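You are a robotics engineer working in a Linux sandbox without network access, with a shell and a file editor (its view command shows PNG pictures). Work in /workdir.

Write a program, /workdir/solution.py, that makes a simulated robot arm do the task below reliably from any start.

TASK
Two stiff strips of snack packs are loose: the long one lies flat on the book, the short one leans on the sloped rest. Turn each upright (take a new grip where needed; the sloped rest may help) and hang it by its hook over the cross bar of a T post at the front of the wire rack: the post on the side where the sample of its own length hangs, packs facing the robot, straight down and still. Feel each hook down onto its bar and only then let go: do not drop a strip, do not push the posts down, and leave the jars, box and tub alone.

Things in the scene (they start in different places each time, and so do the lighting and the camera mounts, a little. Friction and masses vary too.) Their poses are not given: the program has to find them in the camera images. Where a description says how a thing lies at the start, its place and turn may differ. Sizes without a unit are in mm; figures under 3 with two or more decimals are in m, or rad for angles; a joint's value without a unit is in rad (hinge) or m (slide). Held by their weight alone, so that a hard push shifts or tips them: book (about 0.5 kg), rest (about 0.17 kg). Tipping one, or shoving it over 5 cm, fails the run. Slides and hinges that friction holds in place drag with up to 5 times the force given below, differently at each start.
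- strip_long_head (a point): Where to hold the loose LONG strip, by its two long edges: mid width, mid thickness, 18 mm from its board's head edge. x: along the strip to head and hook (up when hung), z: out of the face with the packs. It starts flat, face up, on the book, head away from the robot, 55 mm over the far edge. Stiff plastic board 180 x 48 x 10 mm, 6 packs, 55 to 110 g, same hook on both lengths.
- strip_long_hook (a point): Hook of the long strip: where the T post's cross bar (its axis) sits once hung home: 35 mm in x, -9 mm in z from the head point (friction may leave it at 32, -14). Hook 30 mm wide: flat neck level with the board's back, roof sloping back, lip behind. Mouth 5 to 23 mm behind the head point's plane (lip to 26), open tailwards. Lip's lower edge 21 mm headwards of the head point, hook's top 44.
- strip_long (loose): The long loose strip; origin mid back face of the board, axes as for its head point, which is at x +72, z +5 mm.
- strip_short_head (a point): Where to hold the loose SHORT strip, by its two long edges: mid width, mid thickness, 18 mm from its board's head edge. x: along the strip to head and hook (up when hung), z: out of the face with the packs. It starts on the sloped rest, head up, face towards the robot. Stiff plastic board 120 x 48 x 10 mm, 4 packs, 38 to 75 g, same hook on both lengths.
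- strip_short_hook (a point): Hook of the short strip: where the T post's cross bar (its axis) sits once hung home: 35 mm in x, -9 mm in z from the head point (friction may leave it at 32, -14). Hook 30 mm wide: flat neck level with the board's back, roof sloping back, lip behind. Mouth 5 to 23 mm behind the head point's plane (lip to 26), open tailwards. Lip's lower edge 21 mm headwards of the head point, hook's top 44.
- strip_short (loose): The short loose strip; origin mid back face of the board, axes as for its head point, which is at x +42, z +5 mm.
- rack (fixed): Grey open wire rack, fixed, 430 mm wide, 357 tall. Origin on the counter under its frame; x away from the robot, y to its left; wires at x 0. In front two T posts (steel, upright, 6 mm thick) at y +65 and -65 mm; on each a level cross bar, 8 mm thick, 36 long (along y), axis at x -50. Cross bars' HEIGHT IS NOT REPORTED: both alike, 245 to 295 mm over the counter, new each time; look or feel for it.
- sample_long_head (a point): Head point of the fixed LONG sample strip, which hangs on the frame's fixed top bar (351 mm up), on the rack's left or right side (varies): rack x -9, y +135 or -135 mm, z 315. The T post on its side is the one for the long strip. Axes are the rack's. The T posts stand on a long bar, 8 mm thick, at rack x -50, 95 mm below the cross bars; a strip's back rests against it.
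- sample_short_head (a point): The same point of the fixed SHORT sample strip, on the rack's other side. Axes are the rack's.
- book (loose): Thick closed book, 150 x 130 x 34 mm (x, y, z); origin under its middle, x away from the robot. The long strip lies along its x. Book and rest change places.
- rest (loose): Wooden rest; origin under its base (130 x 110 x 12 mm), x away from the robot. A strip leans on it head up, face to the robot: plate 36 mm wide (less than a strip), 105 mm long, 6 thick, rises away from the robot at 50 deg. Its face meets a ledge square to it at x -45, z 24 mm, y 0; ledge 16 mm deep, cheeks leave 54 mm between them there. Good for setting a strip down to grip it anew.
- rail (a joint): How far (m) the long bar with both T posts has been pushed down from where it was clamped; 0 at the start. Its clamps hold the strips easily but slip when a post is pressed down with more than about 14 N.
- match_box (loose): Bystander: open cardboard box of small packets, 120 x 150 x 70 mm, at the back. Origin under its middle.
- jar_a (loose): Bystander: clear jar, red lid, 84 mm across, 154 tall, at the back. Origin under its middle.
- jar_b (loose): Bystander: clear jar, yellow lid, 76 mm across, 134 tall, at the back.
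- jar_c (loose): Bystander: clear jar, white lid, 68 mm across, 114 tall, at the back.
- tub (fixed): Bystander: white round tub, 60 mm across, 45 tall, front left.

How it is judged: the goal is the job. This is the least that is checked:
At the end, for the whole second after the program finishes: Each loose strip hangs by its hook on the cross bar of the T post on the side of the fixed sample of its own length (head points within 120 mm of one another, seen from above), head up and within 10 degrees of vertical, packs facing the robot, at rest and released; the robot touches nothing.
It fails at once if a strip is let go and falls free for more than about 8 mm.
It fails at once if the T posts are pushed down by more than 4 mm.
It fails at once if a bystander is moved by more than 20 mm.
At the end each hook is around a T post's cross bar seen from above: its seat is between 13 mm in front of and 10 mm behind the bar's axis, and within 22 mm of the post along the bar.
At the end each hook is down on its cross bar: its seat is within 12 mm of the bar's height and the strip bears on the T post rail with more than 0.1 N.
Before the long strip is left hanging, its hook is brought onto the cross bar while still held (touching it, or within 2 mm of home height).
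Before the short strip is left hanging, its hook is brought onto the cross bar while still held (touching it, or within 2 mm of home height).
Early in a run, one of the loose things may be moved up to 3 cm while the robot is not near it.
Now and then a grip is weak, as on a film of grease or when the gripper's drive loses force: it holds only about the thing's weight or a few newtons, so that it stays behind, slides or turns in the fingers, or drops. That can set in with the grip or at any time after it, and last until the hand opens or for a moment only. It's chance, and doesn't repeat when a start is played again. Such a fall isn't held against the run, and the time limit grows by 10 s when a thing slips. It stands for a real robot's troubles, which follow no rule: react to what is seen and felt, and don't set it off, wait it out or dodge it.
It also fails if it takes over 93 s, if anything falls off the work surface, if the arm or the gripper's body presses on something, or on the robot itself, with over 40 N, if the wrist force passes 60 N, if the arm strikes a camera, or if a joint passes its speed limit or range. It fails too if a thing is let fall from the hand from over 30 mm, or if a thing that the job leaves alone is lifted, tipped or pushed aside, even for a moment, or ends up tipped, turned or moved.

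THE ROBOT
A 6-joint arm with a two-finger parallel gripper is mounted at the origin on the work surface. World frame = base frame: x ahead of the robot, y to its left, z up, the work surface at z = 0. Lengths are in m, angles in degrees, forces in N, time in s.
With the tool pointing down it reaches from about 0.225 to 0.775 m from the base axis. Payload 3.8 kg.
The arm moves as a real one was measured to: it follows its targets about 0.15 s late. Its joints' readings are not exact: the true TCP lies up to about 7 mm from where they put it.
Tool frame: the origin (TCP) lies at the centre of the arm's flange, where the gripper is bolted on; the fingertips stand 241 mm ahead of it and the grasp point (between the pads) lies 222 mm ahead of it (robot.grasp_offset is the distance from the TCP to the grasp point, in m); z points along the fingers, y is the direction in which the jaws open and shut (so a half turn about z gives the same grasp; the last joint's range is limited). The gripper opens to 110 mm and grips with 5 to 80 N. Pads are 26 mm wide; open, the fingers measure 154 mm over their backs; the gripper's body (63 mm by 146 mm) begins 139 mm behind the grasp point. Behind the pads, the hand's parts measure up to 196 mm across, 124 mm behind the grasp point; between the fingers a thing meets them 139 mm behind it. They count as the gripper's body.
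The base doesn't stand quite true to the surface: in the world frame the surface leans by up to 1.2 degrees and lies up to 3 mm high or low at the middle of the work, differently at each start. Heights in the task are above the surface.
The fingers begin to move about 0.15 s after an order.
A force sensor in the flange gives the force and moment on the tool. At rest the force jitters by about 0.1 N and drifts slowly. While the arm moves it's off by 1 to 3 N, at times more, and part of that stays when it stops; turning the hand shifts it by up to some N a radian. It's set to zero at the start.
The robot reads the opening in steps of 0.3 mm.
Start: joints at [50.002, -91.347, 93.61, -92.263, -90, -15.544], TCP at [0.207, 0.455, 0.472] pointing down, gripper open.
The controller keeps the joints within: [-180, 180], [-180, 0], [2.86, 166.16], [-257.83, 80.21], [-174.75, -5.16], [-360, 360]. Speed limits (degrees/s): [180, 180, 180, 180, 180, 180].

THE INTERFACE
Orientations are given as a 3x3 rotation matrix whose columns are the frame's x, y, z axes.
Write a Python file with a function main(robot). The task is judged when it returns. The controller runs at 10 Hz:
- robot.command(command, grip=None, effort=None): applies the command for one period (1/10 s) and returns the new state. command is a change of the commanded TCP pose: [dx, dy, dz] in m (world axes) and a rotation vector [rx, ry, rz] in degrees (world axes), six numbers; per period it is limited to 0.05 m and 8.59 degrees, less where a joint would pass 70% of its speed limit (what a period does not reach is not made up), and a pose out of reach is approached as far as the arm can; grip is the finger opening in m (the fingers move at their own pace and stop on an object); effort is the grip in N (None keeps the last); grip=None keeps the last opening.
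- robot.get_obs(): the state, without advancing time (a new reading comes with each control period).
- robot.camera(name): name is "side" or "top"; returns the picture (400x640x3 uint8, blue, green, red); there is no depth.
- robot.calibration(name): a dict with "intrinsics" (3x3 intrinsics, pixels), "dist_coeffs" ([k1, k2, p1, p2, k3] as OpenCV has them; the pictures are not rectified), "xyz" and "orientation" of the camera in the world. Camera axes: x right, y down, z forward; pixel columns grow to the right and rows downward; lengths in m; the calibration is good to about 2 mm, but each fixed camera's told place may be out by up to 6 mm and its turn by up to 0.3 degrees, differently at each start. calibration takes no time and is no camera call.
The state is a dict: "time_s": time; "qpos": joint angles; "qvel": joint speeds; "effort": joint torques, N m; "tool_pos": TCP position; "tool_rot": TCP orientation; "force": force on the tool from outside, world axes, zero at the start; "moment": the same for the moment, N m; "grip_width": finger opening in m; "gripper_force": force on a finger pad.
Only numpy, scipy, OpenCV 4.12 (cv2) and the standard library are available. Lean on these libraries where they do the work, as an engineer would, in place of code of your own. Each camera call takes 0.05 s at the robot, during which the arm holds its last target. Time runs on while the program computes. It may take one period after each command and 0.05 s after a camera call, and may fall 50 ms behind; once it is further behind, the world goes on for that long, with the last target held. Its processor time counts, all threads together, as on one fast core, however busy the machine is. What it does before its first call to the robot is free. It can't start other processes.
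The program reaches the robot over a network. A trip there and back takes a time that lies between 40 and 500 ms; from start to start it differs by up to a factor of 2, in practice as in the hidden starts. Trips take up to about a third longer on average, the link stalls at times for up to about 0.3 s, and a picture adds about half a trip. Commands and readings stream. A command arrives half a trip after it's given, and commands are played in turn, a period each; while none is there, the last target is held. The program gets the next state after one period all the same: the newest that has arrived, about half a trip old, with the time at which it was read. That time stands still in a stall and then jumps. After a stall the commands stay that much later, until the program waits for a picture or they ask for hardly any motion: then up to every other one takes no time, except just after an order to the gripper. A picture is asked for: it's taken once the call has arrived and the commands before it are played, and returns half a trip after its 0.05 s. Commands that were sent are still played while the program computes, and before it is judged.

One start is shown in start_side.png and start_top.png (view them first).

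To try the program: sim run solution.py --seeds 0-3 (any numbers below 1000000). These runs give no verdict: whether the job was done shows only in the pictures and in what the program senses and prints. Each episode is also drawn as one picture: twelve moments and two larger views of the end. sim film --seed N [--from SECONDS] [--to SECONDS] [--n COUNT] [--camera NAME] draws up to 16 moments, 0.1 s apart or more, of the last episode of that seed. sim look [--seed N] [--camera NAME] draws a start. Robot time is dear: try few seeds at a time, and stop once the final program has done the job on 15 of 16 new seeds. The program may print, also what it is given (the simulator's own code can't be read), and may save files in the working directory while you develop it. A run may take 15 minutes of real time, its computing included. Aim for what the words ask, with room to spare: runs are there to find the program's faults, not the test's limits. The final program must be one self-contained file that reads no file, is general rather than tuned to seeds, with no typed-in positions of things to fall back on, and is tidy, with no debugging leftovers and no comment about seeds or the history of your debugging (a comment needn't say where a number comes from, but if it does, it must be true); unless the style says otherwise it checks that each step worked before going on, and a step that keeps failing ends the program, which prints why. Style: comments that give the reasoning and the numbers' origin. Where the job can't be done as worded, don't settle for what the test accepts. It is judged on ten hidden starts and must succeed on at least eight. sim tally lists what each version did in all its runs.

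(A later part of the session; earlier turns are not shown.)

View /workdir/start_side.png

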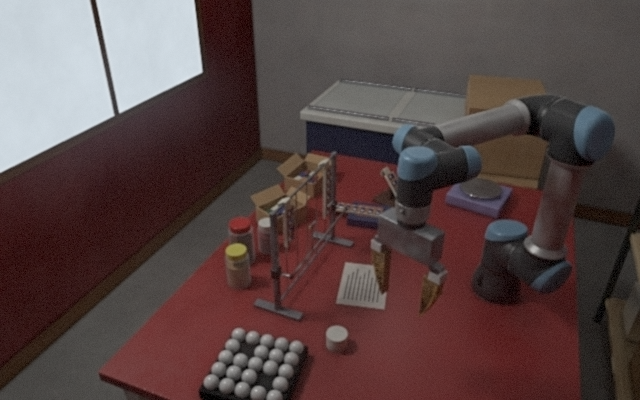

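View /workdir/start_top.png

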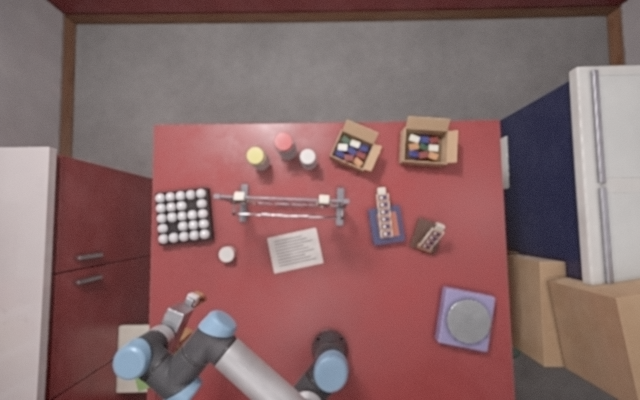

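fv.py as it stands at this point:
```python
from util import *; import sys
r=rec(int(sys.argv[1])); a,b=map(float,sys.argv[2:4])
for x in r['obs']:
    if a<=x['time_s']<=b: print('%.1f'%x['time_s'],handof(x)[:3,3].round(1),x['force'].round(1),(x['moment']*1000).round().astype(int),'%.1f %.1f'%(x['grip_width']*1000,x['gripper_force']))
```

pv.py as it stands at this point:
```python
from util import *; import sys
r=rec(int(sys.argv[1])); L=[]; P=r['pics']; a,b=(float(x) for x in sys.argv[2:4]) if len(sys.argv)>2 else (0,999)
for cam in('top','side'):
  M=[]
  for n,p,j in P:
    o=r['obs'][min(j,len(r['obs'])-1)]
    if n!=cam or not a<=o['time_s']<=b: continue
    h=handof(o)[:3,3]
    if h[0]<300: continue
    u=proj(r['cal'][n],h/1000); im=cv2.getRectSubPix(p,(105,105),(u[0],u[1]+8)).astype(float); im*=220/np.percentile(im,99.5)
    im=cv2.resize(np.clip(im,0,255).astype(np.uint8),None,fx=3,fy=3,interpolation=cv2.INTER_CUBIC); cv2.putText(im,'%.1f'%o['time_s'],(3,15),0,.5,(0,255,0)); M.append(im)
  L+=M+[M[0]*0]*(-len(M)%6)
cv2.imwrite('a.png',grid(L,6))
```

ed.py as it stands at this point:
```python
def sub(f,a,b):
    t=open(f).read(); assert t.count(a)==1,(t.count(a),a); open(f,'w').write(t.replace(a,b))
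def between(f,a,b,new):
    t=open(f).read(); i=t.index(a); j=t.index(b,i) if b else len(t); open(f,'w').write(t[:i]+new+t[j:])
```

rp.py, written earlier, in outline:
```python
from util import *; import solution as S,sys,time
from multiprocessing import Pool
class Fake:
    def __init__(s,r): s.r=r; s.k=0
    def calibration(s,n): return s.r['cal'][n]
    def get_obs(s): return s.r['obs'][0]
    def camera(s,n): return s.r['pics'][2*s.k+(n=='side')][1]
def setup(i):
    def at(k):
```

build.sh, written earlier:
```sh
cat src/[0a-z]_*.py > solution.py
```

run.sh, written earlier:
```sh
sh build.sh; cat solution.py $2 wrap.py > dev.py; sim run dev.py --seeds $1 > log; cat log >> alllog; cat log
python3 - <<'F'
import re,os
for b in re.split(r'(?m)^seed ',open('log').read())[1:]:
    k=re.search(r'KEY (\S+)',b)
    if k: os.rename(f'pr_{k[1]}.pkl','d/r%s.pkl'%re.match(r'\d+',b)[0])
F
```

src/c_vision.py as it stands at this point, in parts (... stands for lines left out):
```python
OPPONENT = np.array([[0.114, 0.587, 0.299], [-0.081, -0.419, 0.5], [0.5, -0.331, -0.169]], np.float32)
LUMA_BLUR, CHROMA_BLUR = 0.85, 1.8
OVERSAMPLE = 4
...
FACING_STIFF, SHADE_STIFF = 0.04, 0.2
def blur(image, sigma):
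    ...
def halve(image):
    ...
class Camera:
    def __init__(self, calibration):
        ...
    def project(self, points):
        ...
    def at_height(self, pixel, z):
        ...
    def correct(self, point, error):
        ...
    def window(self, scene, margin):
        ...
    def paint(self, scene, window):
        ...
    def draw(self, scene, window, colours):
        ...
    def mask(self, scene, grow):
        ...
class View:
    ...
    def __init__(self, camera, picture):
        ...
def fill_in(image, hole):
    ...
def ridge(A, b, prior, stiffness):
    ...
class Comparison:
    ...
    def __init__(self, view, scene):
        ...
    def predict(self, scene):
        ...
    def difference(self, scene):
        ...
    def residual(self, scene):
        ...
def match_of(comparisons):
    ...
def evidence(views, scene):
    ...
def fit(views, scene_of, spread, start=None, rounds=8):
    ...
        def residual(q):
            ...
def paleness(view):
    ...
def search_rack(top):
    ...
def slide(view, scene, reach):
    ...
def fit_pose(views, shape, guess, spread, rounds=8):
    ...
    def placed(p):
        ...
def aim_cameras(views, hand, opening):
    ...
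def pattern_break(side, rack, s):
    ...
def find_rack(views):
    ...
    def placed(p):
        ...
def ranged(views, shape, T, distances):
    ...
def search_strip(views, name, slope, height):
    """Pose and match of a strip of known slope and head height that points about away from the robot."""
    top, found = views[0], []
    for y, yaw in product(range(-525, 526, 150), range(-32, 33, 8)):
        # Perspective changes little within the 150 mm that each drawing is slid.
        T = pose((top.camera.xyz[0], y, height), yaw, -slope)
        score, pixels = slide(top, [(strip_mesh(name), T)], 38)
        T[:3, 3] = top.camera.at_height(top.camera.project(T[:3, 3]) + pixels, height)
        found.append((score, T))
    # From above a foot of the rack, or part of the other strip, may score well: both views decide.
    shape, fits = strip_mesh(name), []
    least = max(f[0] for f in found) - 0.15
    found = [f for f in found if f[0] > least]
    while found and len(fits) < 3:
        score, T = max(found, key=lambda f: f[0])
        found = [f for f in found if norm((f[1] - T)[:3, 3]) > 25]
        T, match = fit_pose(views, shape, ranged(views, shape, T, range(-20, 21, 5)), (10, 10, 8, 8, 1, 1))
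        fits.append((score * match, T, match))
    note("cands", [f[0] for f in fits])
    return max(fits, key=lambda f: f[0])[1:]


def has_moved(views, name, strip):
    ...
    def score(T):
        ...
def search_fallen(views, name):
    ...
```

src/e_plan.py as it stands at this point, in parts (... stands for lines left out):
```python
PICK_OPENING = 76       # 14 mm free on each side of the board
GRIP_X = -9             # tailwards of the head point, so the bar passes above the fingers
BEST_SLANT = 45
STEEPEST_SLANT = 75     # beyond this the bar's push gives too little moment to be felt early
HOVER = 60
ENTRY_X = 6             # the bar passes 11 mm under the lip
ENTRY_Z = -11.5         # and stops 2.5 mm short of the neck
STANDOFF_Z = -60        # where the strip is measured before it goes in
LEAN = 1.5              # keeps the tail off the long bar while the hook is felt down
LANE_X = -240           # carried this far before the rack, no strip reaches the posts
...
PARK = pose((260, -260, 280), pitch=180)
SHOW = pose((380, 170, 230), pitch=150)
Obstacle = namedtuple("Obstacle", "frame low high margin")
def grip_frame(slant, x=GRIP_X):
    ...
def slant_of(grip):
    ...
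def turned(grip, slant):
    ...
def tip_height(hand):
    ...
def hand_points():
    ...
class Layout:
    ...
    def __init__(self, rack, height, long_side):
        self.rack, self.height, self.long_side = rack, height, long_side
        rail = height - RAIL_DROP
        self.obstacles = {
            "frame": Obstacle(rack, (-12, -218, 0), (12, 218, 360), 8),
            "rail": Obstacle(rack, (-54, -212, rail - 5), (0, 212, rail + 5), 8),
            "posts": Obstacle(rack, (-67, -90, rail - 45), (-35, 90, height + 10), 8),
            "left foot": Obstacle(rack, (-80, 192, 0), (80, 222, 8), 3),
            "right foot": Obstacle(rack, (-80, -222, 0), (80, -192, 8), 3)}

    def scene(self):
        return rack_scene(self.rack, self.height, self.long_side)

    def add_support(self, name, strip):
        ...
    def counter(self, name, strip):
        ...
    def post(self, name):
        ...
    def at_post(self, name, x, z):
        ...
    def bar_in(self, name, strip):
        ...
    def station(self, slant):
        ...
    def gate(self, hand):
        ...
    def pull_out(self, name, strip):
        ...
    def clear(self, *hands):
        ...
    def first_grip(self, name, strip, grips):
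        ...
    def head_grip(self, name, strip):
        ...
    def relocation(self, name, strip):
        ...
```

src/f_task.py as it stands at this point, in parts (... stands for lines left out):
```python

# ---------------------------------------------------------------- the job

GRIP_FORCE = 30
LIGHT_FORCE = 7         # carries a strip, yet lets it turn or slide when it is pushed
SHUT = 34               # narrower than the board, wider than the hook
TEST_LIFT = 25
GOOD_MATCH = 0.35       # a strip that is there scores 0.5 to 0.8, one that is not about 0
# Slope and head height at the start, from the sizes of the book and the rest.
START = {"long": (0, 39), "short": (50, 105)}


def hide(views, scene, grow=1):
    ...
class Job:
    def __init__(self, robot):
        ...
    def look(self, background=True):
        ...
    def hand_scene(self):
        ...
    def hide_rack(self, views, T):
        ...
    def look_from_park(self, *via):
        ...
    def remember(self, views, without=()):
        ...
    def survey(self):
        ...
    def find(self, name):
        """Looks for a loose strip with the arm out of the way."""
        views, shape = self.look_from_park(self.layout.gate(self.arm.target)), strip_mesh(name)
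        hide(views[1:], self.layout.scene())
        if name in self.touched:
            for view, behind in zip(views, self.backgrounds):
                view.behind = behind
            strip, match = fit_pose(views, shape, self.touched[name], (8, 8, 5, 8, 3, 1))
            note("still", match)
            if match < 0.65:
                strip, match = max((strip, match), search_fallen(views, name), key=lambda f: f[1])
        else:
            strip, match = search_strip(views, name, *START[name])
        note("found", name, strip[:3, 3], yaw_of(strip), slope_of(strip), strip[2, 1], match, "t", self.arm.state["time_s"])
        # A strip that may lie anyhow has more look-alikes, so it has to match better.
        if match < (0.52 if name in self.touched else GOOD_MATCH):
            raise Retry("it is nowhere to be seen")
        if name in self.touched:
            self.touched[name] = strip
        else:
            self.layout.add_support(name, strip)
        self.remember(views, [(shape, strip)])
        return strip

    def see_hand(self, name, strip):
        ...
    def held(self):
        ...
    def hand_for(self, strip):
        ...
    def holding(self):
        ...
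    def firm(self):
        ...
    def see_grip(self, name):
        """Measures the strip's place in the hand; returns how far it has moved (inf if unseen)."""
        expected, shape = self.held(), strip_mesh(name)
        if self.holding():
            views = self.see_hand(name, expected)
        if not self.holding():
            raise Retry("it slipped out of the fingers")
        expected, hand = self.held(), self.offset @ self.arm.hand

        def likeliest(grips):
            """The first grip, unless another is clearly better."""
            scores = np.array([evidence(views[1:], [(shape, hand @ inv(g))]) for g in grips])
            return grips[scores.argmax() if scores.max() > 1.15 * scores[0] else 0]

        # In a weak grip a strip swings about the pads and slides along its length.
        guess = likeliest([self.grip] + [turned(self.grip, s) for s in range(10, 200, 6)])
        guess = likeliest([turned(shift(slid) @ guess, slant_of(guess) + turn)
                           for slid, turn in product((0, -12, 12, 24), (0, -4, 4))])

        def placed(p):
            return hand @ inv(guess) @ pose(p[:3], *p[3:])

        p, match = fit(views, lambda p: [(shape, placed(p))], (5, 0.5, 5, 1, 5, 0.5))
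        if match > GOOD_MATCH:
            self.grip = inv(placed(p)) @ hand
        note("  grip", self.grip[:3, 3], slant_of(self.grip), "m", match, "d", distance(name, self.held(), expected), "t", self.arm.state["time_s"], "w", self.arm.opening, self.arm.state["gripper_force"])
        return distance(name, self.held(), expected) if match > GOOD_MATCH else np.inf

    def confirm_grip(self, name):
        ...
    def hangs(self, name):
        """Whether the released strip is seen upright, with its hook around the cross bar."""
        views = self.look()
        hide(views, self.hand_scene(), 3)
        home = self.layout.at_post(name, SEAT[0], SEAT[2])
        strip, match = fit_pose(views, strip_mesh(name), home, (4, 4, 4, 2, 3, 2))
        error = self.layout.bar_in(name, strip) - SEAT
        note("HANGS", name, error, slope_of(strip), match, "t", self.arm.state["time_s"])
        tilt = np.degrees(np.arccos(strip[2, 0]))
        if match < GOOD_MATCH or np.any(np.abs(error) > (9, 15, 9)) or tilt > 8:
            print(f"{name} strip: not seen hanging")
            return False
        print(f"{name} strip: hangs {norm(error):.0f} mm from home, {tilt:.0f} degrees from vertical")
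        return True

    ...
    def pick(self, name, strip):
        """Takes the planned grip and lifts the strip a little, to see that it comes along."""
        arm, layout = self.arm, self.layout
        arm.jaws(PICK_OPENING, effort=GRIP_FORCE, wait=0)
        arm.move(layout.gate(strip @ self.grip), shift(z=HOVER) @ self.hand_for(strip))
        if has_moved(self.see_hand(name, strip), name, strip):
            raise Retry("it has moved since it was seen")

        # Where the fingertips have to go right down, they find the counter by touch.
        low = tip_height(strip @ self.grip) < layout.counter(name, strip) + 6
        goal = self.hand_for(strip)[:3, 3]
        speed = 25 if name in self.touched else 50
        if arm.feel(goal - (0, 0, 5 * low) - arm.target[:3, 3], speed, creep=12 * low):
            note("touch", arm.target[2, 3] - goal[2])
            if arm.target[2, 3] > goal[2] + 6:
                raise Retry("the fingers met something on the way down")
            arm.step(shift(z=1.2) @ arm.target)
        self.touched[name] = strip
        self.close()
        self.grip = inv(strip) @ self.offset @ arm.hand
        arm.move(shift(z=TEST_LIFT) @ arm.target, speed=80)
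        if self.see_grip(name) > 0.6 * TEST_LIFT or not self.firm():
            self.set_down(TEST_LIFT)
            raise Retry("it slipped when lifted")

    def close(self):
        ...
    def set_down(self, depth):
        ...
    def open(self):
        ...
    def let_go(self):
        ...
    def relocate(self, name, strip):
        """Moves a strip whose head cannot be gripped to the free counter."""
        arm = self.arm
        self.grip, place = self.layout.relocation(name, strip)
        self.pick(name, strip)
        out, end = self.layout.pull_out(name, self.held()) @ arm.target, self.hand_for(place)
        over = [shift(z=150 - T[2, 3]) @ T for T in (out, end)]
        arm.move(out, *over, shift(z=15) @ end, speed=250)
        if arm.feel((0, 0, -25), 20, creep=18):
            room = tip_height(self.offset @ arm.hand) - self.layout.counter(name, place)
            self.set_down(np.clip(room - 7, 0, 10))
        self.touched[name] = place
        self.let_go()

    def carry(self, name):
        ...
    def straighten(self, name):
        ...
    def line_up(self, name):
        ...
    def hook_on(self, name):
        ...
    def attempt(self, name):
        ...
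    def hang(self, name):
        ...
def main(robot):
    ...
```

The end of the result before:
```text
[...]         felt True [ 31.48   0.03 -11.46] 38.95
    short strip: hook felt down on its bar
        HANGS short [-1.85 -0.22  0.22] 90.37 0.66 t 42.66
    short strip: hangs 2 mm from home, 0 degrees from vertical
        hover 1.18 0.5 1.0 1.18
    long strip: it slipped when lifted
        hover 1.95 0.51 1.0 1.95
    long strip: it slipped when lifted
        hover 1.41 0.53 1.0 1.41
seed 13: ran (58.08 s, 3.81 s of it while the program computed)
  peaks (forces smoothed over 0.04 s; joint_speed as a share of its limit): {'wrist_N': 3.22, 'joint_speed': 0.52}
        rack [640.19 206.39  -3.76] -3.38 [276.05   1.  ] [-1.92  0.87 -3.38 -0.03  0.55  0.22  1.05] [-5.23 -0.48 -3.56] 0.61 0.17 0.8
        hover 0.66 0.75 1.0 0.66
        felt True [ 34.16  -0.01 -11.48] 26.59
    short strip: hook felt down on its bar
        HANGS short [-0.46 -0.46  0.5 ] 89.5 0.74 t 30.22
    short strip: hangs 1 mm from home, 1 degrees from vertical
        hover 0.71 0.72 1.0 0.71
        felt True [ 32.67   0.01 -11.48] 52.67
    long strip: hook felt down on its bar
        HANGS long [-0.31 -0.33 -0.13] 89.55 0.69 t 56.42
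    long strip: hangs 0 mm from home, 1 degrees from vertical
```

```bash
cd /workdir; sed -n '/^seed 12/,/^seed 13/p' log | head -52; ls d/r12.pkl; python3 fv.py 4 62.3 65.8 | awk 'NR%2==0';echo; python3 fv.py 12 50 56 | awk 'NR%2==0'; echo; python3 fv.py 12 88 91;  python3 pv.py 12 7 91
```

View /workdir/a.png

```bash
cd /workdir; cp $(grep -o '/workdir/pics/film_[0-9]*_12.png' log) b.png
```

View /workdir/b.png

```text
seed 12: stopped at 90.11 s: the arm or the gripper's body pressed on something with over 40 N (gripper body/arm wrist3 on rack_c1) (90.11 s, 8.02 s of it while the program computed)
  peaks (forces smoothed over 0.04 s; joint_speed as a share of its limit): {'wrist_N': 52.79, 'joint_speed': 0.48}
  printed:
        aim [0.23 3.31 0.38] 0.71
        aim [ 6.19 -0.95  3.94] 0.66
        rack [585.35 194.54  -7.64] -4.18 [277.51   1.  ] [ 3.94  0.27 -7.25  0.68 -0.77 -0.39  2.51] [ 1.95  0.29 -7.43] 0.62 0.17 0.78
    cross bars 278 mm up, long sample on the left
        cands [0.19 0.12 0.11]
        cands [0.03 0.39 0.25]
        found short [ 466.2  -370.25  100.07] -13.48 50.97 -0.05 0.61 t 4.6
          hand [ 1.19 -0.14 -0.16] 0.7
        hover 0.89 0.6 1.0 0.89
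          hand [ 1.51 -0.94 -0.63] 0.71
          grip [16.22  0.07 -3.37] 49.64 m 0.5 d 25.82 t 12.82 w 45.83 29.99
    short strip: it slipped when lifted
        still 0.61
        found short [ 465.75 -374.1    99.74] -13.75 51.68 -0.04 0.61 t 18.26
          hand [ 1.45 -1.   -0.48] 0.72
        hover 0.55 0.6 1.0 0.55
          hand [ 1.76 -2.1  -0.84] 0.74
          grip [-10.94   0.57  -3.98] 48.07 m 0.6 d 4.89 t 26.37 w 45.83 29.97
          hand [-0.15 -0.06  0.75] 0.68
          grip [-10.98   0.62  -0.91] 45.67 m 0.76 d 3.53 t 29.93 w 45.83 29.98
          hand [-0.67  0.31  0.46] 0.77
          grip [-11.17   0.98  -0.61] 44.39 m 0.72 d 1.75 t 31.86 w 45.83 29.98
        felt True [ 31.48   0.03 -11.46] 38.95
          hand [-0.9   0.38  0.46] 0.77
          grip [-10.93   1.22   0.62] 44.63 m 0.67 d 1.75 t 38.95 w 45.83 29.98
        seen 31.68 -0.02 -10.65
    short strip: hook felt down on its bar
        HANGS short [-1.85 -0.22  0.22] 90.37 0.66 t 42.66
    short strip: hangs 2 mm from home, 0 degrees from vertical
        cands [0.26 0.2  0.12]
        found long [ 628.37 -175.36   51.33] 4.52 -0.17 -0.0 0.52 t 44.82
          hand [ 3.01 -0.39  0.52] 0.67
        hover 1.18 0.5 1.0 1.18
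        touch 2.28
          hand [1.39 0.07 0.6 ] 0.65
          grip [-7.64 -0.24  4.18] 45.65 m 0.62 d 18.27 t 53.18 w 45.16 29.99
    long strip: it slipped when lifted
        still 0.55
        found long [ 513.06 -184.56   47.64] 5.69 181.9 -0.04 0.65 t 61.91
          hand [ 3.53 -0.84 -2.14] 0.76
        hover 1.95 0.51 1.0 1.95
          hand [ 4.88  0.22 -2.73] 0.81
          grip [-105.04   -0.18  -13.49] 184.49 m 0.63 d 22.03 t 71.66 w 41.11 30.0
    long strip: it slipped when lifted
        still 0.62
        found long [ 511.77 -185.24   46.96] 6.34 181.83 0.01 0.63 t 80.01
          hand [ 4.63 -1.62 -1.82] 0.78
        hover 1.41 0.53 1.0 1.41
          hand [ 5.28 -0.76 -2.85] 0.8
d/r12.pkl
63.0 [ 568.2 -133.8   64.9] [ 3.6  4.8 -0.4] [  267 -2182   -70] 45.8 30.0
63.2 [ 561.6 -133.9   87.7] [ 4.4  5.6 -0.3] [  277 -2235   -90] 45.8 30.0
63.4 [ 535.1 -134.3  123.5] [3.  4.6 0.7] [  273 -1800   -50] 45.8 30.0
63.6 [ 497.1 -134.4  155.9] [2.2 6.1 2.2] [  284 -1425   -39] 45.8 30.0
63.8 [ 457.8 -134.4  187.4] [ 2.3  5.1 -0.3] [  258 -1079   -29] 45.8 30.0
64.0 [ 418.  -134.5  219.1] [1.2 4.2 1.4] [ 236 -570   -1] 46.8 8.2
64.2 [ 379.6 -131.4  249.7] [-0.2  3.6  0.3] [-90 -90  52] 45.2 30.0
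64.4 [ 358.  -100.7  268.4] [ 0.2  4.  -1.2] [-77 232  44] 45.2 30.0
64.6 [355.3 -39.8 273.5] [-0.5  5.8 -1.3] [167 282  64] 45.2 30.0
64.8 [355.9  27.3 276. ] [ 1.2  5.1 -1. ] [204 464  80] 45.2 30.0
65.0 [356.5  94.6 278.3] [-0.9  4.5 -2.4] [230 688  84] 45.2 30.0
65.2 [357.  150.6 280.5] [ 0.1  5.  -2.4] [208 802  85] 45.2 30.0
65.4 [356.8 216.8 282.9] [-1.   9.8 -1.9] [ 530 1043  224] 45.2 30.0
65.6 [356.4 237.7 283.6] [-0.2  6.1 -3.2] [ 377 1085  157] 45.2 30.0
65.8 [356.4 239.8 283.8] [-0.4  5.6 -2.9] [ 259 1092  113] 45.2 30.0

50.2 [ 617.7 -176.    71. ] [-0.5  2.5  1.6] [   13 -1678    61] 76.2 0.0
50.4 [ 617.1 -175.8   61.1] [0.3 1.8 1.4] [   34 -1681    61] 76.2 0.0
50.6 [ 616.5 -175.8   53.1] [ 2.1  2.8 14.2] [-146  368  -34] 76.2 6.4
50.8 [ 616.6 -175.8   53. ] [ 0.8  2.7 13.4] [-105  433  -63] 76.2 6.2
51.0 [ 616.7 -175.8   53.8] [0.2 2.5 9.2] [ -81 -387  -23] 76.2 3.8
51.2 [ 616.7 -175.8   53.8] [0.4 2.2 9. ] [ -94 -470  -14] 76.2 3.7
51.4 [ 616.6 -175.8   54.5] [-0.3  2.1  5.3] [  -63 -1030    31] 76.2 2.0
51.6 [ 616.6 -175.9   54.6] [-0.5  1.5  4.8] [ -238 -1010   177] 54.9 1.7
51.8 [ 616.5 -175.9   54.6] [-0.5  1.4  4.3] [ -265 -1024   215] 45.8 11.1
52.0 [ 616.6 -175.9   54.7] [-0.3  1.5  4.7] [ -229 -1042   199] 45.2 30.9
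52.2 [ 616.5 -175.9   54.7] [-0.6  1.3  4.5] [ -238 -1041   202] 45.2 30.9
52.4 [ 616.5 -175.9   54.9] [-0.9  1.5  2.7] [ -164 -1318   167] 45.2 30.6
52.6 [ 616.5 -175.7   59.1] [-0.1  2.5 -0.1] [   49 -1935    57] 45.2 30.0
52.8 [ 616.6 -175.7   69.5] [0.3 2.1 0. ] [   64 -1863    81] 45.2 30.0
53.0 [ 616.6 -175.7   77.4] [-0.1  1.9  0.2] [   62 -1865    70] 45.2 30.0
53.2 [ 616.6 -175.7   79.1] [-0.3  2.4 -0.2] [   54 -1903    62] 45.2 30.0
53.8 [ 616.6 -175.7   79.2] [-0.1  1.7 -0.1] [   56 -1910    62] 46.2 7.0
54.0 [ 616.6 -175.7   79.2] [-0.4  2.  -0.2] [   70 -1913    54] 46.2 7.0
54.2 [ 616.6 -175.7   78.4] [-0.3  2.5 -0. ] [   36 -1911    58] 46.2 7.0
54.4 [ 616.6 -175.7   74.7] [-0.5  1.9  0.2] [   40 -1929    50] 46.2 7.0
54.6 [ 616.6 -175.7   69.3] [-0.4  1.8  0.5] [   26 -1939    55] 46.2 7.0
54.8 [ 616.6 -175.7   63.8] [-0.4  1.7  0.6] [   43 -1927    55] 46.2 7.0
55.0 [ 616.6 -175.7   58.4] [-0.1  1.8  0.3] [   44 -1863    66] 46.2 7.0
55.2 [ 616.5 -175.7   55.1] [-0.5  1.7  2.8] [   30 -1446     9] 46.2 8.1
55.4 [ 616.5 -175.8   54.6] [-0.6  2.2  4.5] [   35 -1033   -33] 46.2 8.7
55.6 [ 616.5 -175.7   54.6] [-0.8  1.9  4.5] [   51 -1006   -41] 46.2 8.7
55.8 [ 616.5 -175.8   54.6] [-0.6  1.9  4.7] [  44 -983  -44] 46.2 8.7

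88.0 [ 608.3 -172.3   57.1] [-0.1  1.9 -1.2] [-68  57 -21] 44.1 30.0
88.2 [ 608.4 -172.4   62.1] [-0.8  1.9 -1.6] [-89  77 -21] 44.1 30.0
88.2 [ 608.4 -172.4   67.7] [-0.4  1.6 -0.6] [-72  56 -29] 44.1 30.0
88.3 [ 608.5 -172.4   72.4] [-0.   2.3 -1.2] [-103   61  -35] 44.1 30.0
88.5 [ 608.5 -172.4   75.3] [ 0.   2.1 -1.2] [-69  58 -20] 44.1 30.0
88.5 [ 608.5 -172.4   76.5] [-0.   2.4 -1.4] [-63  56 -23] 44.1 30.0
88.7 [ 608.5 -172.4   76.9] [-0.2  2.2 -1.5] [-72  56 -27] 44.1 30.0
89.1 [ 608.4 -172.4   77. ] [ 0.3  2.1 -1.6] [-76  58 -36] 44.1 30.0
89.2 [ 608.4 -172.4   78.5] [-0.   2.  -2.3] [-77  42 -33] 44.1 30.0
89.3 [ 608.3 -172.3   85. ] [-0.1  1.7 -2.4] [-72  16 -51] 44.1 30.0
89.4 [ 608.3 -172.3   98.6] [-0.1  3.2 -2.1] [-148   29  -20] 44.1 30.0
89.5 [ 607.4 -170.9  117.1] [ 0.9  2.  -1.3] [-162  -42  -49] 44.1 30.0
89.6 [ 603.9 -165.9  133.3] [ 0.2  1.7 -0.2] [-231  -76  -51] 44.1 30.0
89.7 [ 595.9 -154.8  143.9] [-0.6  0.9  0.6] [-235  -52  -31] 44.1 30.0
89.8 [ 584.3 -138.4  148.5] [-0.3  1.7 -0.2] [-159   21  -22] 44.1 30.0
89.9 [ 570.5 -119.1  149.8] [ 0.2  3.3 -1.6] [-101   54  -31] 44.1 30.0
90.0 [556.2 -99.1 150.1] [ 0.5  0.2 -1.5] [-61  70 -13] 44.1 30.0
```

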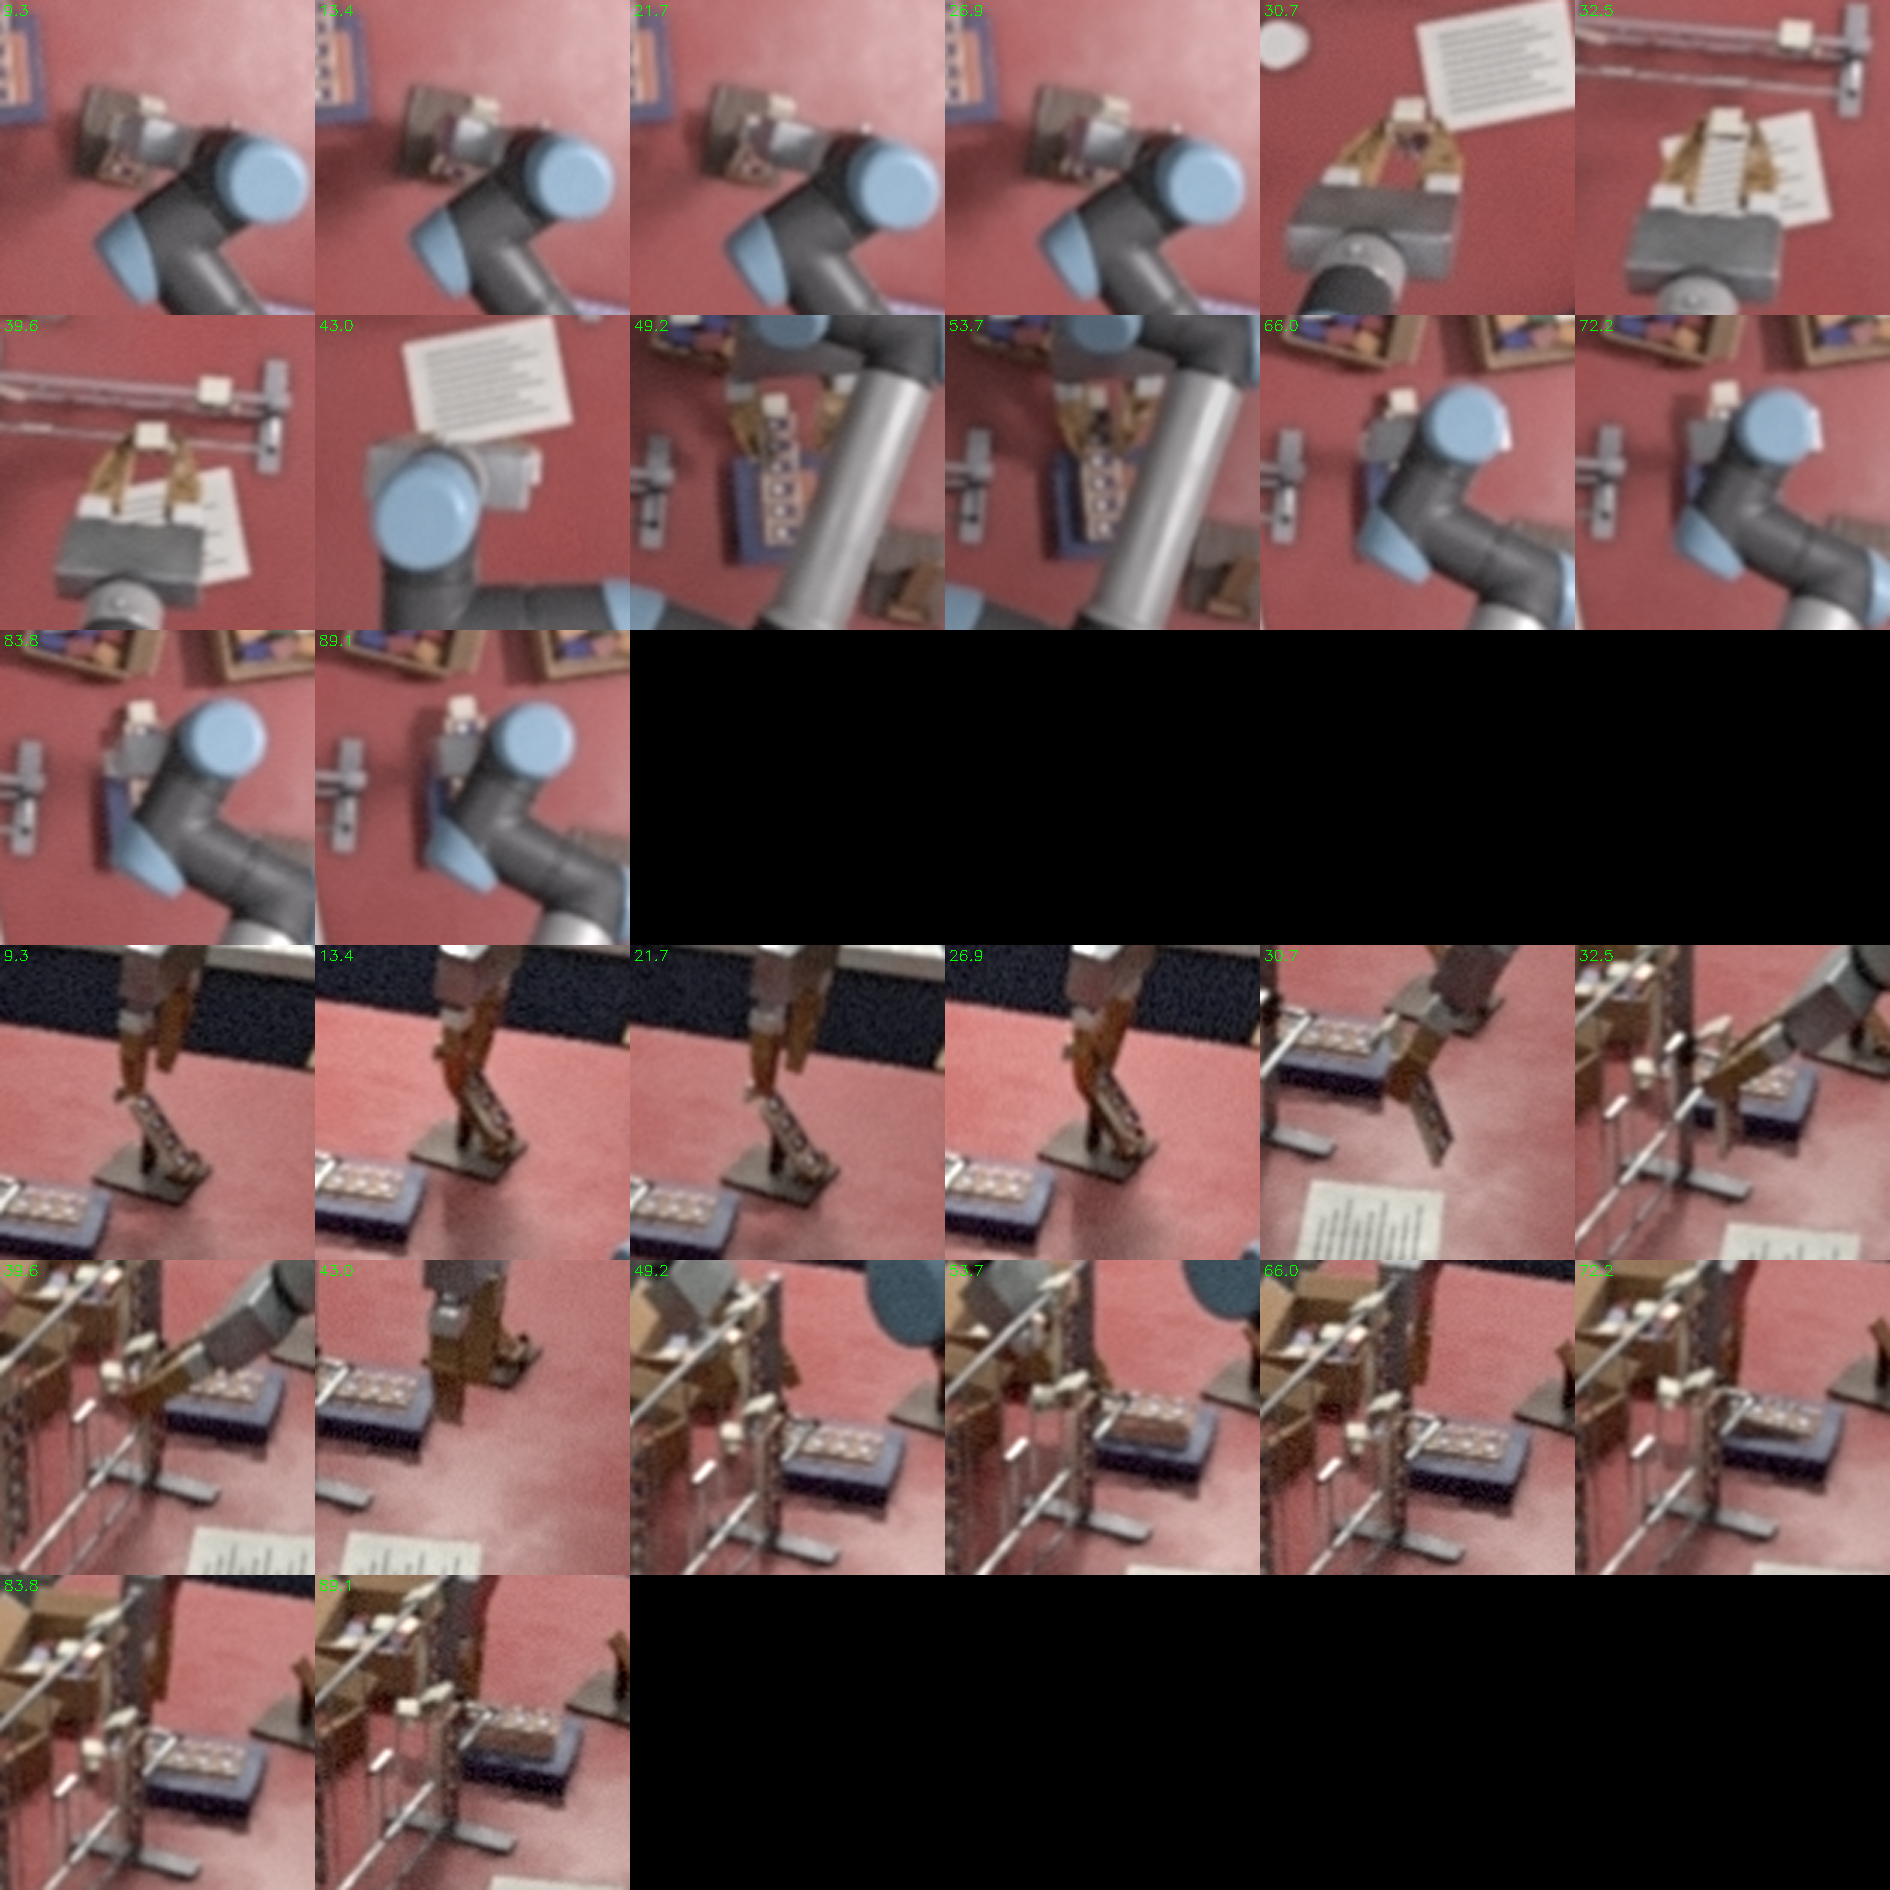

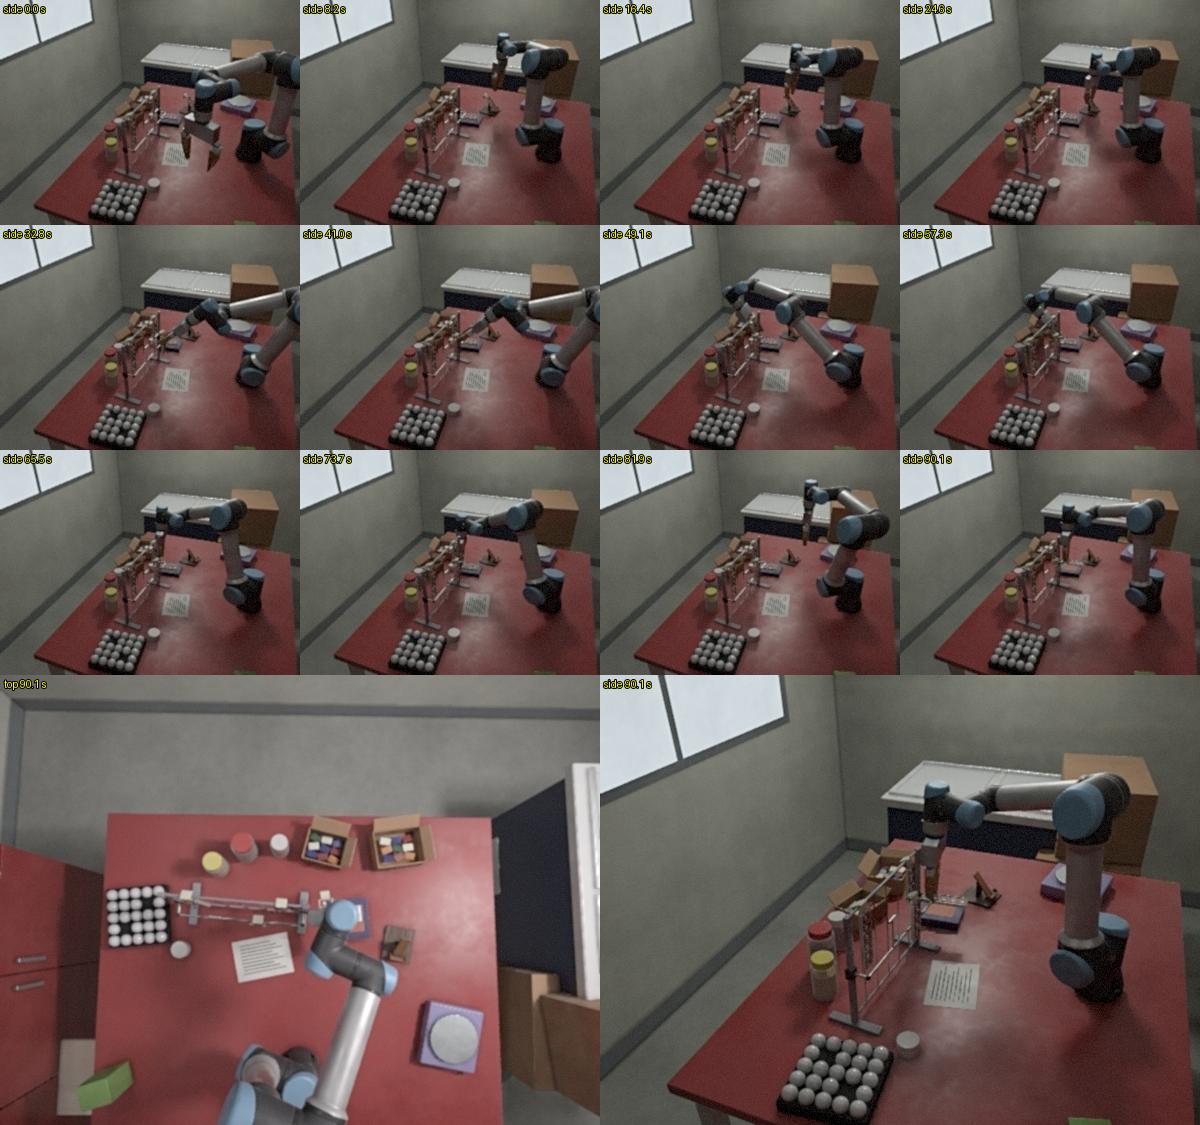

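```bash
cd /workdir; python3 - <<'E'
from ed import *
f='src/c_vision.py'
sub(f,"for y, yaw in product(range(-525, 526, 150), range(-32, 33, 8)):","for x, y, yaw in product((450, 650), range(-500, 501, 200), range(-32, 33, 8)):")
sub(f,"# Perspective changes little within the 150 mm that each drawing is slid.","# The arm's reach is searched in tiles, within which perspective changes little.")
sub(f,"(top.camera.xyz[0], y, height)","(x, y, height)"); sub(f,"T)], 38)","T)], 32)")
sub(f,"- 0.15\n","- 0.2\n"); sub(f,"len(fits) < 3","len(fits) < 4")
sub(f,"        fits.append((score * match, T, match))\n","        fits.append((score * match, T, match))\n        if score * match > 0.6:     # no look-alike comes near this\n            break\n")
f='src/e_plan.py'
sub(f,"        rail = height - RAIL_DROP\n","        self.hung = []\n        rail = height - RAIL_DROP\n")
sub(f,"self.height, self.long_side)\n","self.height, self.long_side) + self.hung\n")
f='src/f_task.py'
sub(f,"                strip, match = max((strip, match), search_fallen(views, name), key=lambda f: f[1])\n","                fallen = search_fallen(views, name)\n                if fallen[1] > match + 0.1:\n                    strip, match = fallen\n")
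sub(f,"        print(f\"{name} strip: hangs","        self.layout.hung.append((strip_mesh(name), strip))\n        print(f\"{name} strip: hangs")
sub(f,"TEST_LIFT = 25","TEST_LIFT = 40          # enough to draw the pads off a strip that stays behind")
between(f,"        if self.see_grip(name) > 0.6","    def close",'''        if not self.holding():
            raise Retry("it stayed behind")
        if not self.firm():
            self.set_down(TEST_LIFT)
            raise Retry("the grip weakened, so it was set back")

''')
sub(f,"to see that it comes along","to feel that it comes along")
sub(f,"shift(z=1.2)","shift(z=1.2 if low else 3)")
between(f,"        over = [shift(z=150","        if arm.feel((0, 0, -25)","        arm.move(out, shift(z=HOVER - TEST_LIFT) @ out, self.layout.gate(out), shift(z=130) @ end, shift(z=15) @ end)\n")
E
cat > per.py <<'E'

def main(robot):
    job=Job(robot); job.survey()
    for n in('short','long'):
        T=job.find(n); g=job.layout.head_grip(n,T)
        print('PLAN',n,T[:3,3].round(),round(yaw_of(T)),'h',round(T[2,3]-job.layout.counter(n,T)),None if g is None else (round(slant_of(g)),g[:3,3].round(1)))
E
sh build.sh; cat > t8.py <<'E'
from rp import *
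S.note=lambda *a:print(np.round(a[1],2),end=' ') if a[0]=='cands' else 0
for i in (0,1,2,3,4,5,6,7,8,9,10,11,12,13):
    r,J,at,V=setup(i); print(i,end=' ')
    for n in('long','short'):
        T=J.find(n); g=J.layout.head_grip(n,T); print(n,T[:3,3].round(),round(S.yaw_of(T)),'h',round(T[2,3]-J.layout.counter(n,T)),round(S.slant_of(g)),end=' | ')
    print()
E
OMP_NUM_THREADS=1 python3 t8.py; sh run.sh 20-35 per.py | grep -E "ran|stop|rack|PLAN|cands|Error|Fail|Retry" | cut -c1-170
```

```text
0 [0.64] long [ 621. -309.   29.] -3 h 35 36 | [0.7] short [ 494. -142.   98.] 6 h 102 45 | 
1 [0.64] long [ 592. -203.   34.] -3 h 34 39 | [0.69] short [ 464. -389.  103.] 3 h 103 45 | 
2 [0.7] long [ 543. -432.   24.] -15 h 35 36 | [0.7] short [ 467. -196.   94.] -2 h 102 45 | 
3 [0.58] long [ 578. -246.   29.] -19 h 41 39 | [0.63] short [ 457. -427.   95.] 0 h 109 45 | 
4 [0.55 0.1 ] long [ 578. -135.   34.] 2 h 34 39 | [0.5  0.56] short [ 462. -314.  105.] -1 h 104 45 | 
5 [0.65] long [ 537. -421.   21.] -2 h 34 39 | [0.75] short [ 502. -139.   93.] 0 h 102 45 | 
6 [0.46 0.13] long [ 579. -368.   31.] 4 h 32 39 | [0.73] short [ 545. -140.  101.] 9 h 102 45 | 
7 [0.66] long [ 581. -344.   25.] -9 h 36 39 | [0.39 0.51] short [ 569. -176.   94.] -10 h 102 45 | 
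8 [0.61] long [ 546. -396.   31.] 0 h 36 39 | [0.63] short [ 493. -197.   96.] -15 h 101 45 | 
9 [0.72] long [ 568. -154.   31.] 0 h 35 39 | [0.71] short [ 499. -413.   98.] -4 h 100 45 | 
10 [0.67] long [ 584. -401.   29.] -7 h 33 33 | [0.73] short [ 560. -152.   99.] 0 h 102 45 | 
11 [0.16 0.33] long [ 573. -165.   27.] 16 h 36 39 | [0.7] short [ 452. -375.   94.] -15 h 103 45 | 
12 [0.61] long [ 657. -176.   50.] 3 h 56 36 | [0.58 0.01 0.31] short [ 656. -171.   77.] 10 h 84 45 | 
13 [0.69] long [ 581. -261.   29.] -10 h 33 39 | [0.74] short [ 564. -411.   93.] -2 h 98 45 | 
seed 20: ran (8.97 s, 2.44 s of it while the program computed)
        rack [570.91 164.8   -6.61] 0.59 [246.52  -1.  ] [ 3.42 -1.05 -6.59  0.32 -0.55 -0.59  1.52] [ 0.32  0.28 -4.97] 0.63 0.99 0.44
        cands [0.51 0.15]
        cands [0.51 0.36 0.28 0.15]
    PLAN short [ 441. -145.  101.] 9 h 106 (45, array([-9.,  0.,  0.]))
        cands [0.51 0.15]
    PLAN long [ 543. -336.   33.] -3 h 36 (39, array([-9.,  0.,  0.]))
seed 21: ran (10.44 s, 3.92 s of it while the program computed)
        rack [619.34 166.12  -4.59] -5.58 [265.74  -1.  ] [-2.52 -0.82 -4.5   0.24  0.7  -0.55  0.74] [-5.69  0.51 -4.11] 0.61 1.07 0.23
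        cands [0.66]
        cands [0.52 0.54 0.37 0.25]
    PLAN short [ 502. -434.   96.] -16 h 84 (45, array([-9.,  0.,  0.]))
        cands [0.71]
    PLAN long [ 629. -202.   37.] 1 h 36 (39, array([-9.,  0.,  0.]))
seed 22: ran (9.46 s, 3.03 s of it while the program computed)
        rack [595.37 200.08  -7.71] 2.12 [286.55   1.  ] [-0.85 -0.4  -7.81  0.34  0.39 -0.15  1.55] [-2.27 -0.35 -7.66] 0.63 0.13 0.93
        cands [0.71]
        cands [0.45 0.54]
    PLAN short [ 472. -144.   97.] 1 h 102 (45, array([-9.,  0.,  0.]))
        cands [0.71]
    PLAN long [ 547. -342.   30.] 0 h 35 (39, array([-9.,  0.,  0.]))
seed 23: ran (8.29 s, 1.94 s of it while the program computed)
        rack [641.05 161.59  -7.12] -5.12 [255.1   1. ] [ 2.48 -0.74 -6.73  0.36 -0.28 -0.46  0.1 ] [-0.91  0.13 -5.91] 0.6 0.24 0.77
        cands [0.57]
        cands [ 0.4   0.47 -0.07  0.26]
    PLAN short [ 473. -120.  100.] 10 h 106 (45, array([-9.,  0.,  0.]))
        cands [0.57]
    PLAN long [ 555. -358.   37.] -12 h 41 (39, array([-9.,  0.,  0.]))
seed 24: ran (7.94 s, 1.62 s of it while the program computed)
        rack [647.15 160.65  -0.36] 0.3 [288.81  -1.  ] [ 4.59 -0.04 -0.11  0.45 -0.9   0.77 -6.19] [-2.02 -0.43  1.55] 0.58 0.91 0.25
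        cands [0.62]
        cands [0.75]
    PLAN short [ 503. -416.   92.] -22 h 103 (45, array([-9.,  0.,  0.]))
        cands [0.62]
    PLAN long [ 602. -150.   30.] 10 h 39 None
seed 25: ran (8.66 s, 2.28 s of it while the program computed)
        rack [590.51 159.97  -5.38] -1.68 [295.73  -1.  ] [-2.86  1.31 -4.57  0.04  0.73 -0.16  0.73] [-0.97  1.05 -4.54] 0.64 0.94 0.5
        cands [0.62]
        cands [0.36 0.44]
    PLAN short [ 568. -155.   99.] 2 h 102 (45, array([-9.,  0.,  0.]))
        cands [0.62]
    PLAN long [ 543. -366.   33.] -9 h 34 (39, array([-9.,  0.,  0.]))
seed 26: ran (8.35 s, 1.79 s of it while the program computed)
        rack [568.4  167.44  -4.4 ] 2.86 [275.6   1. ] [-0.1  -0.49 -3.79  0.34  0.16 -0.13  0.6 ] [-2.7  -0.92 -3.05] 0.65 0.11 0.81
        cands [0.64]
        cands [0.45 0.54 0.19]
    PLAN short [ 464. -388.  103.] 3 h 105 (45, array([-9.,  0.,  0.]))
        cands [0.65]
    PLAN long [ 578. -188.   37.] -3 h 40 (39, array([-9.,  0.,  0.]))
seed 27: ran (8.31 s, 1.6 s of it while the program computed)
        rack [618.73 233.76  -0.88] -2.25 [244.9   1. ] [ 2.46  0.27 -0.9   0.35 -0.46  0.58 -0.1 ] [-0.77 -2.28 -2.72] 0.6 0.14 0.76
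        cands [0.59]
        cands [0.37 0.48 0.31]
    PLAN short [ 499. -324.   94.] 8 h 102 (45, array([-9.,  0.,  0.]))
        cands [0.6]
    PLAN long [ 594. -142.   29.] 6 h 35 (39, array([-9.,  0.,  0.]))
seed 28: ran (8.97 s, 2.32 s of it while the program computed)
        rack [641.49 230.5   -0.17] -6.17 [288.67   1.  ] [ 2.11  0.53  0.3  -0.13 -0.42  0.21  3.67] [ 0.17 -0.12  0.21] 0.62 0.22 0.78
        cands [0.58]
        cands [0.39 0.34]
    PLAN short [ 597. -180.  120.] 2 h 122 (45, array([-9.,  0.,  0.]))
        cands [0.58]
    PLAN long [ 602. -193.   34.] -5 h 37 None
seed 29: ran (8.35 s, 2.02 s of it while the program computed)
        rack [636.71 178.59  -8.27] -3.05 [263.15   1.  ] [ 0.44 -1.07 -7.89 -0.23  0.   -0.87 -1.85] [ 0.01  0.25 -7.32] 0.62 0.11 1.13
        cands [0.51 0.12]
        cands [0.67]
    PLAN short [ 523. -403.  108.] 1 h 107 (45, array([-9.,  0.,  0.]))
        cands [0.52 0.13]
    PLAN long [ 634. -139.   34.] 12 h 37 (39, array([-9.,  0.,  0.]))
seed 30: ran (10.41 s, 3.77 s of it while the program computed)
        rack [612.71 189.17  -9.77] 1.61 [260.03  -1.  ] [ 3.77  0.29 -8.96  0.29 -0.54 -0.26 -4.97] [ 1.81 -0.32 -8.7 ] 0.58 0.91 0.54
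        cands [0.59]
        cands [0.39 0.39 0.16 0.22]
    PLAN short [ 489. -357.  100.] -6 h 109 (45, array([-9.,  0.,  0.]))
        cands [0.61]
    PLAN long [ 612. -208.   45.] -8 h 55 (39, array([-9.,  0.,  0.]))
seed 31: ran (10.09 s, 3.54 s of it while the program computed)
        rack [625.75 220.95  -4.59] -0.17 [243.76   1.  ] [ 4.71 -0.64 -4.63  0.59 -0.77  0.52 -1.24] [ 0.73 -1.34 -2.16] 0.63 0.16 0.8
        cands [0.4  0.22 0.04]
        cands [0.71]
    PLAN short [ 533. -366.   95.] 8 h 107 (45, array([-9.,  0.,  0.]))
        cands [0.4  0.22 0.04]
    PLAN long [ 569. -177.   34.] 5 h 45 (39, array([-9.,  0.,  0.]))
seed 32: ran (8.87 s, 2.06 s of it while the program computed)
        rack [559.84 178.31  -5.13] -2.41 [292.18  -1.  ] [ 1.24 -0.54 -5.    0.24 -0.35  0.29 -2.82] [-0.64 -0.86 -4.6 ] 0.63 0.95 0.17
        cands [0.71]
        cands [0.72]
    PLAN short [ 537. -153.   97.] 16 h 104 (45, array([-9.,  0.,  0.]))
        cands [0.71]
    PLAN long [ 572. -432.   27.] -9 h 35 (33, array([-9.,  0.,  0.]))
seed 33: ran (9.02 s, 2.42 s of it while the program computed)
        rack [620.83 204.42  -7.67] -3.35 [282.27   1.  ] [-2.81  0.09 -7.89  0.34  0.78 -0.25 -2.73] [-3.82  0.05 -7.72] 0.7 0.09 0.68
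        cands [0.58]
        cands [0.69]
    PLAN short [ 434. -125.   99.] 16 h 102 (45, array([-9.,  0.,  0.]))
        cands [0.58]
    PLAN long [ 597. -302.   29.] 3 h 33 (39, array([-9.,  0.,  0.]))
seed 34: ran (9.95 s, 3.39 s of it while the program computed)
        rack [603.55 224.81  -7.64] 2.13 [289.07  -1.  ] [-0.53  1.13 -7.22  0.19  0.24  0.11  4.07] [ 0.14 -0.34 -7.99] 0.59 0.82 0.48
        cands [0.54]
        cands [0.38 0.33 0.29]
    PLAN short [ 538. -406.  124.] 1 h 133 (45, array([-9.,  0.,  0.]))
        cands [0.54]
    PLAN long [ 537. -439.   26.] -17 h 34 None
seed 35: ran (8.66 s, 1.83 s of it while the program computed)
        rack [604.41 239.79   0.25] 6.1 [265.96  -1.  ] [ 0.01 -0.93  0.36  0.13  0.12  0.47  0.96] [-5.64 -1.54  1.94] 0.65 0.79 0.22
        cands [0.54 0.12]
        cands [0.32 0.52 0.33 0.23]
    PLAN short [ 465. -345.   98.] 2 h 101 (45, array([-9.,  0.,  0.]))
        cands [0.54 0.11]
    PLAN long [ 570. -144.   33.] 3 h 35 (39, array([-9.,  0.,  0.]))
```

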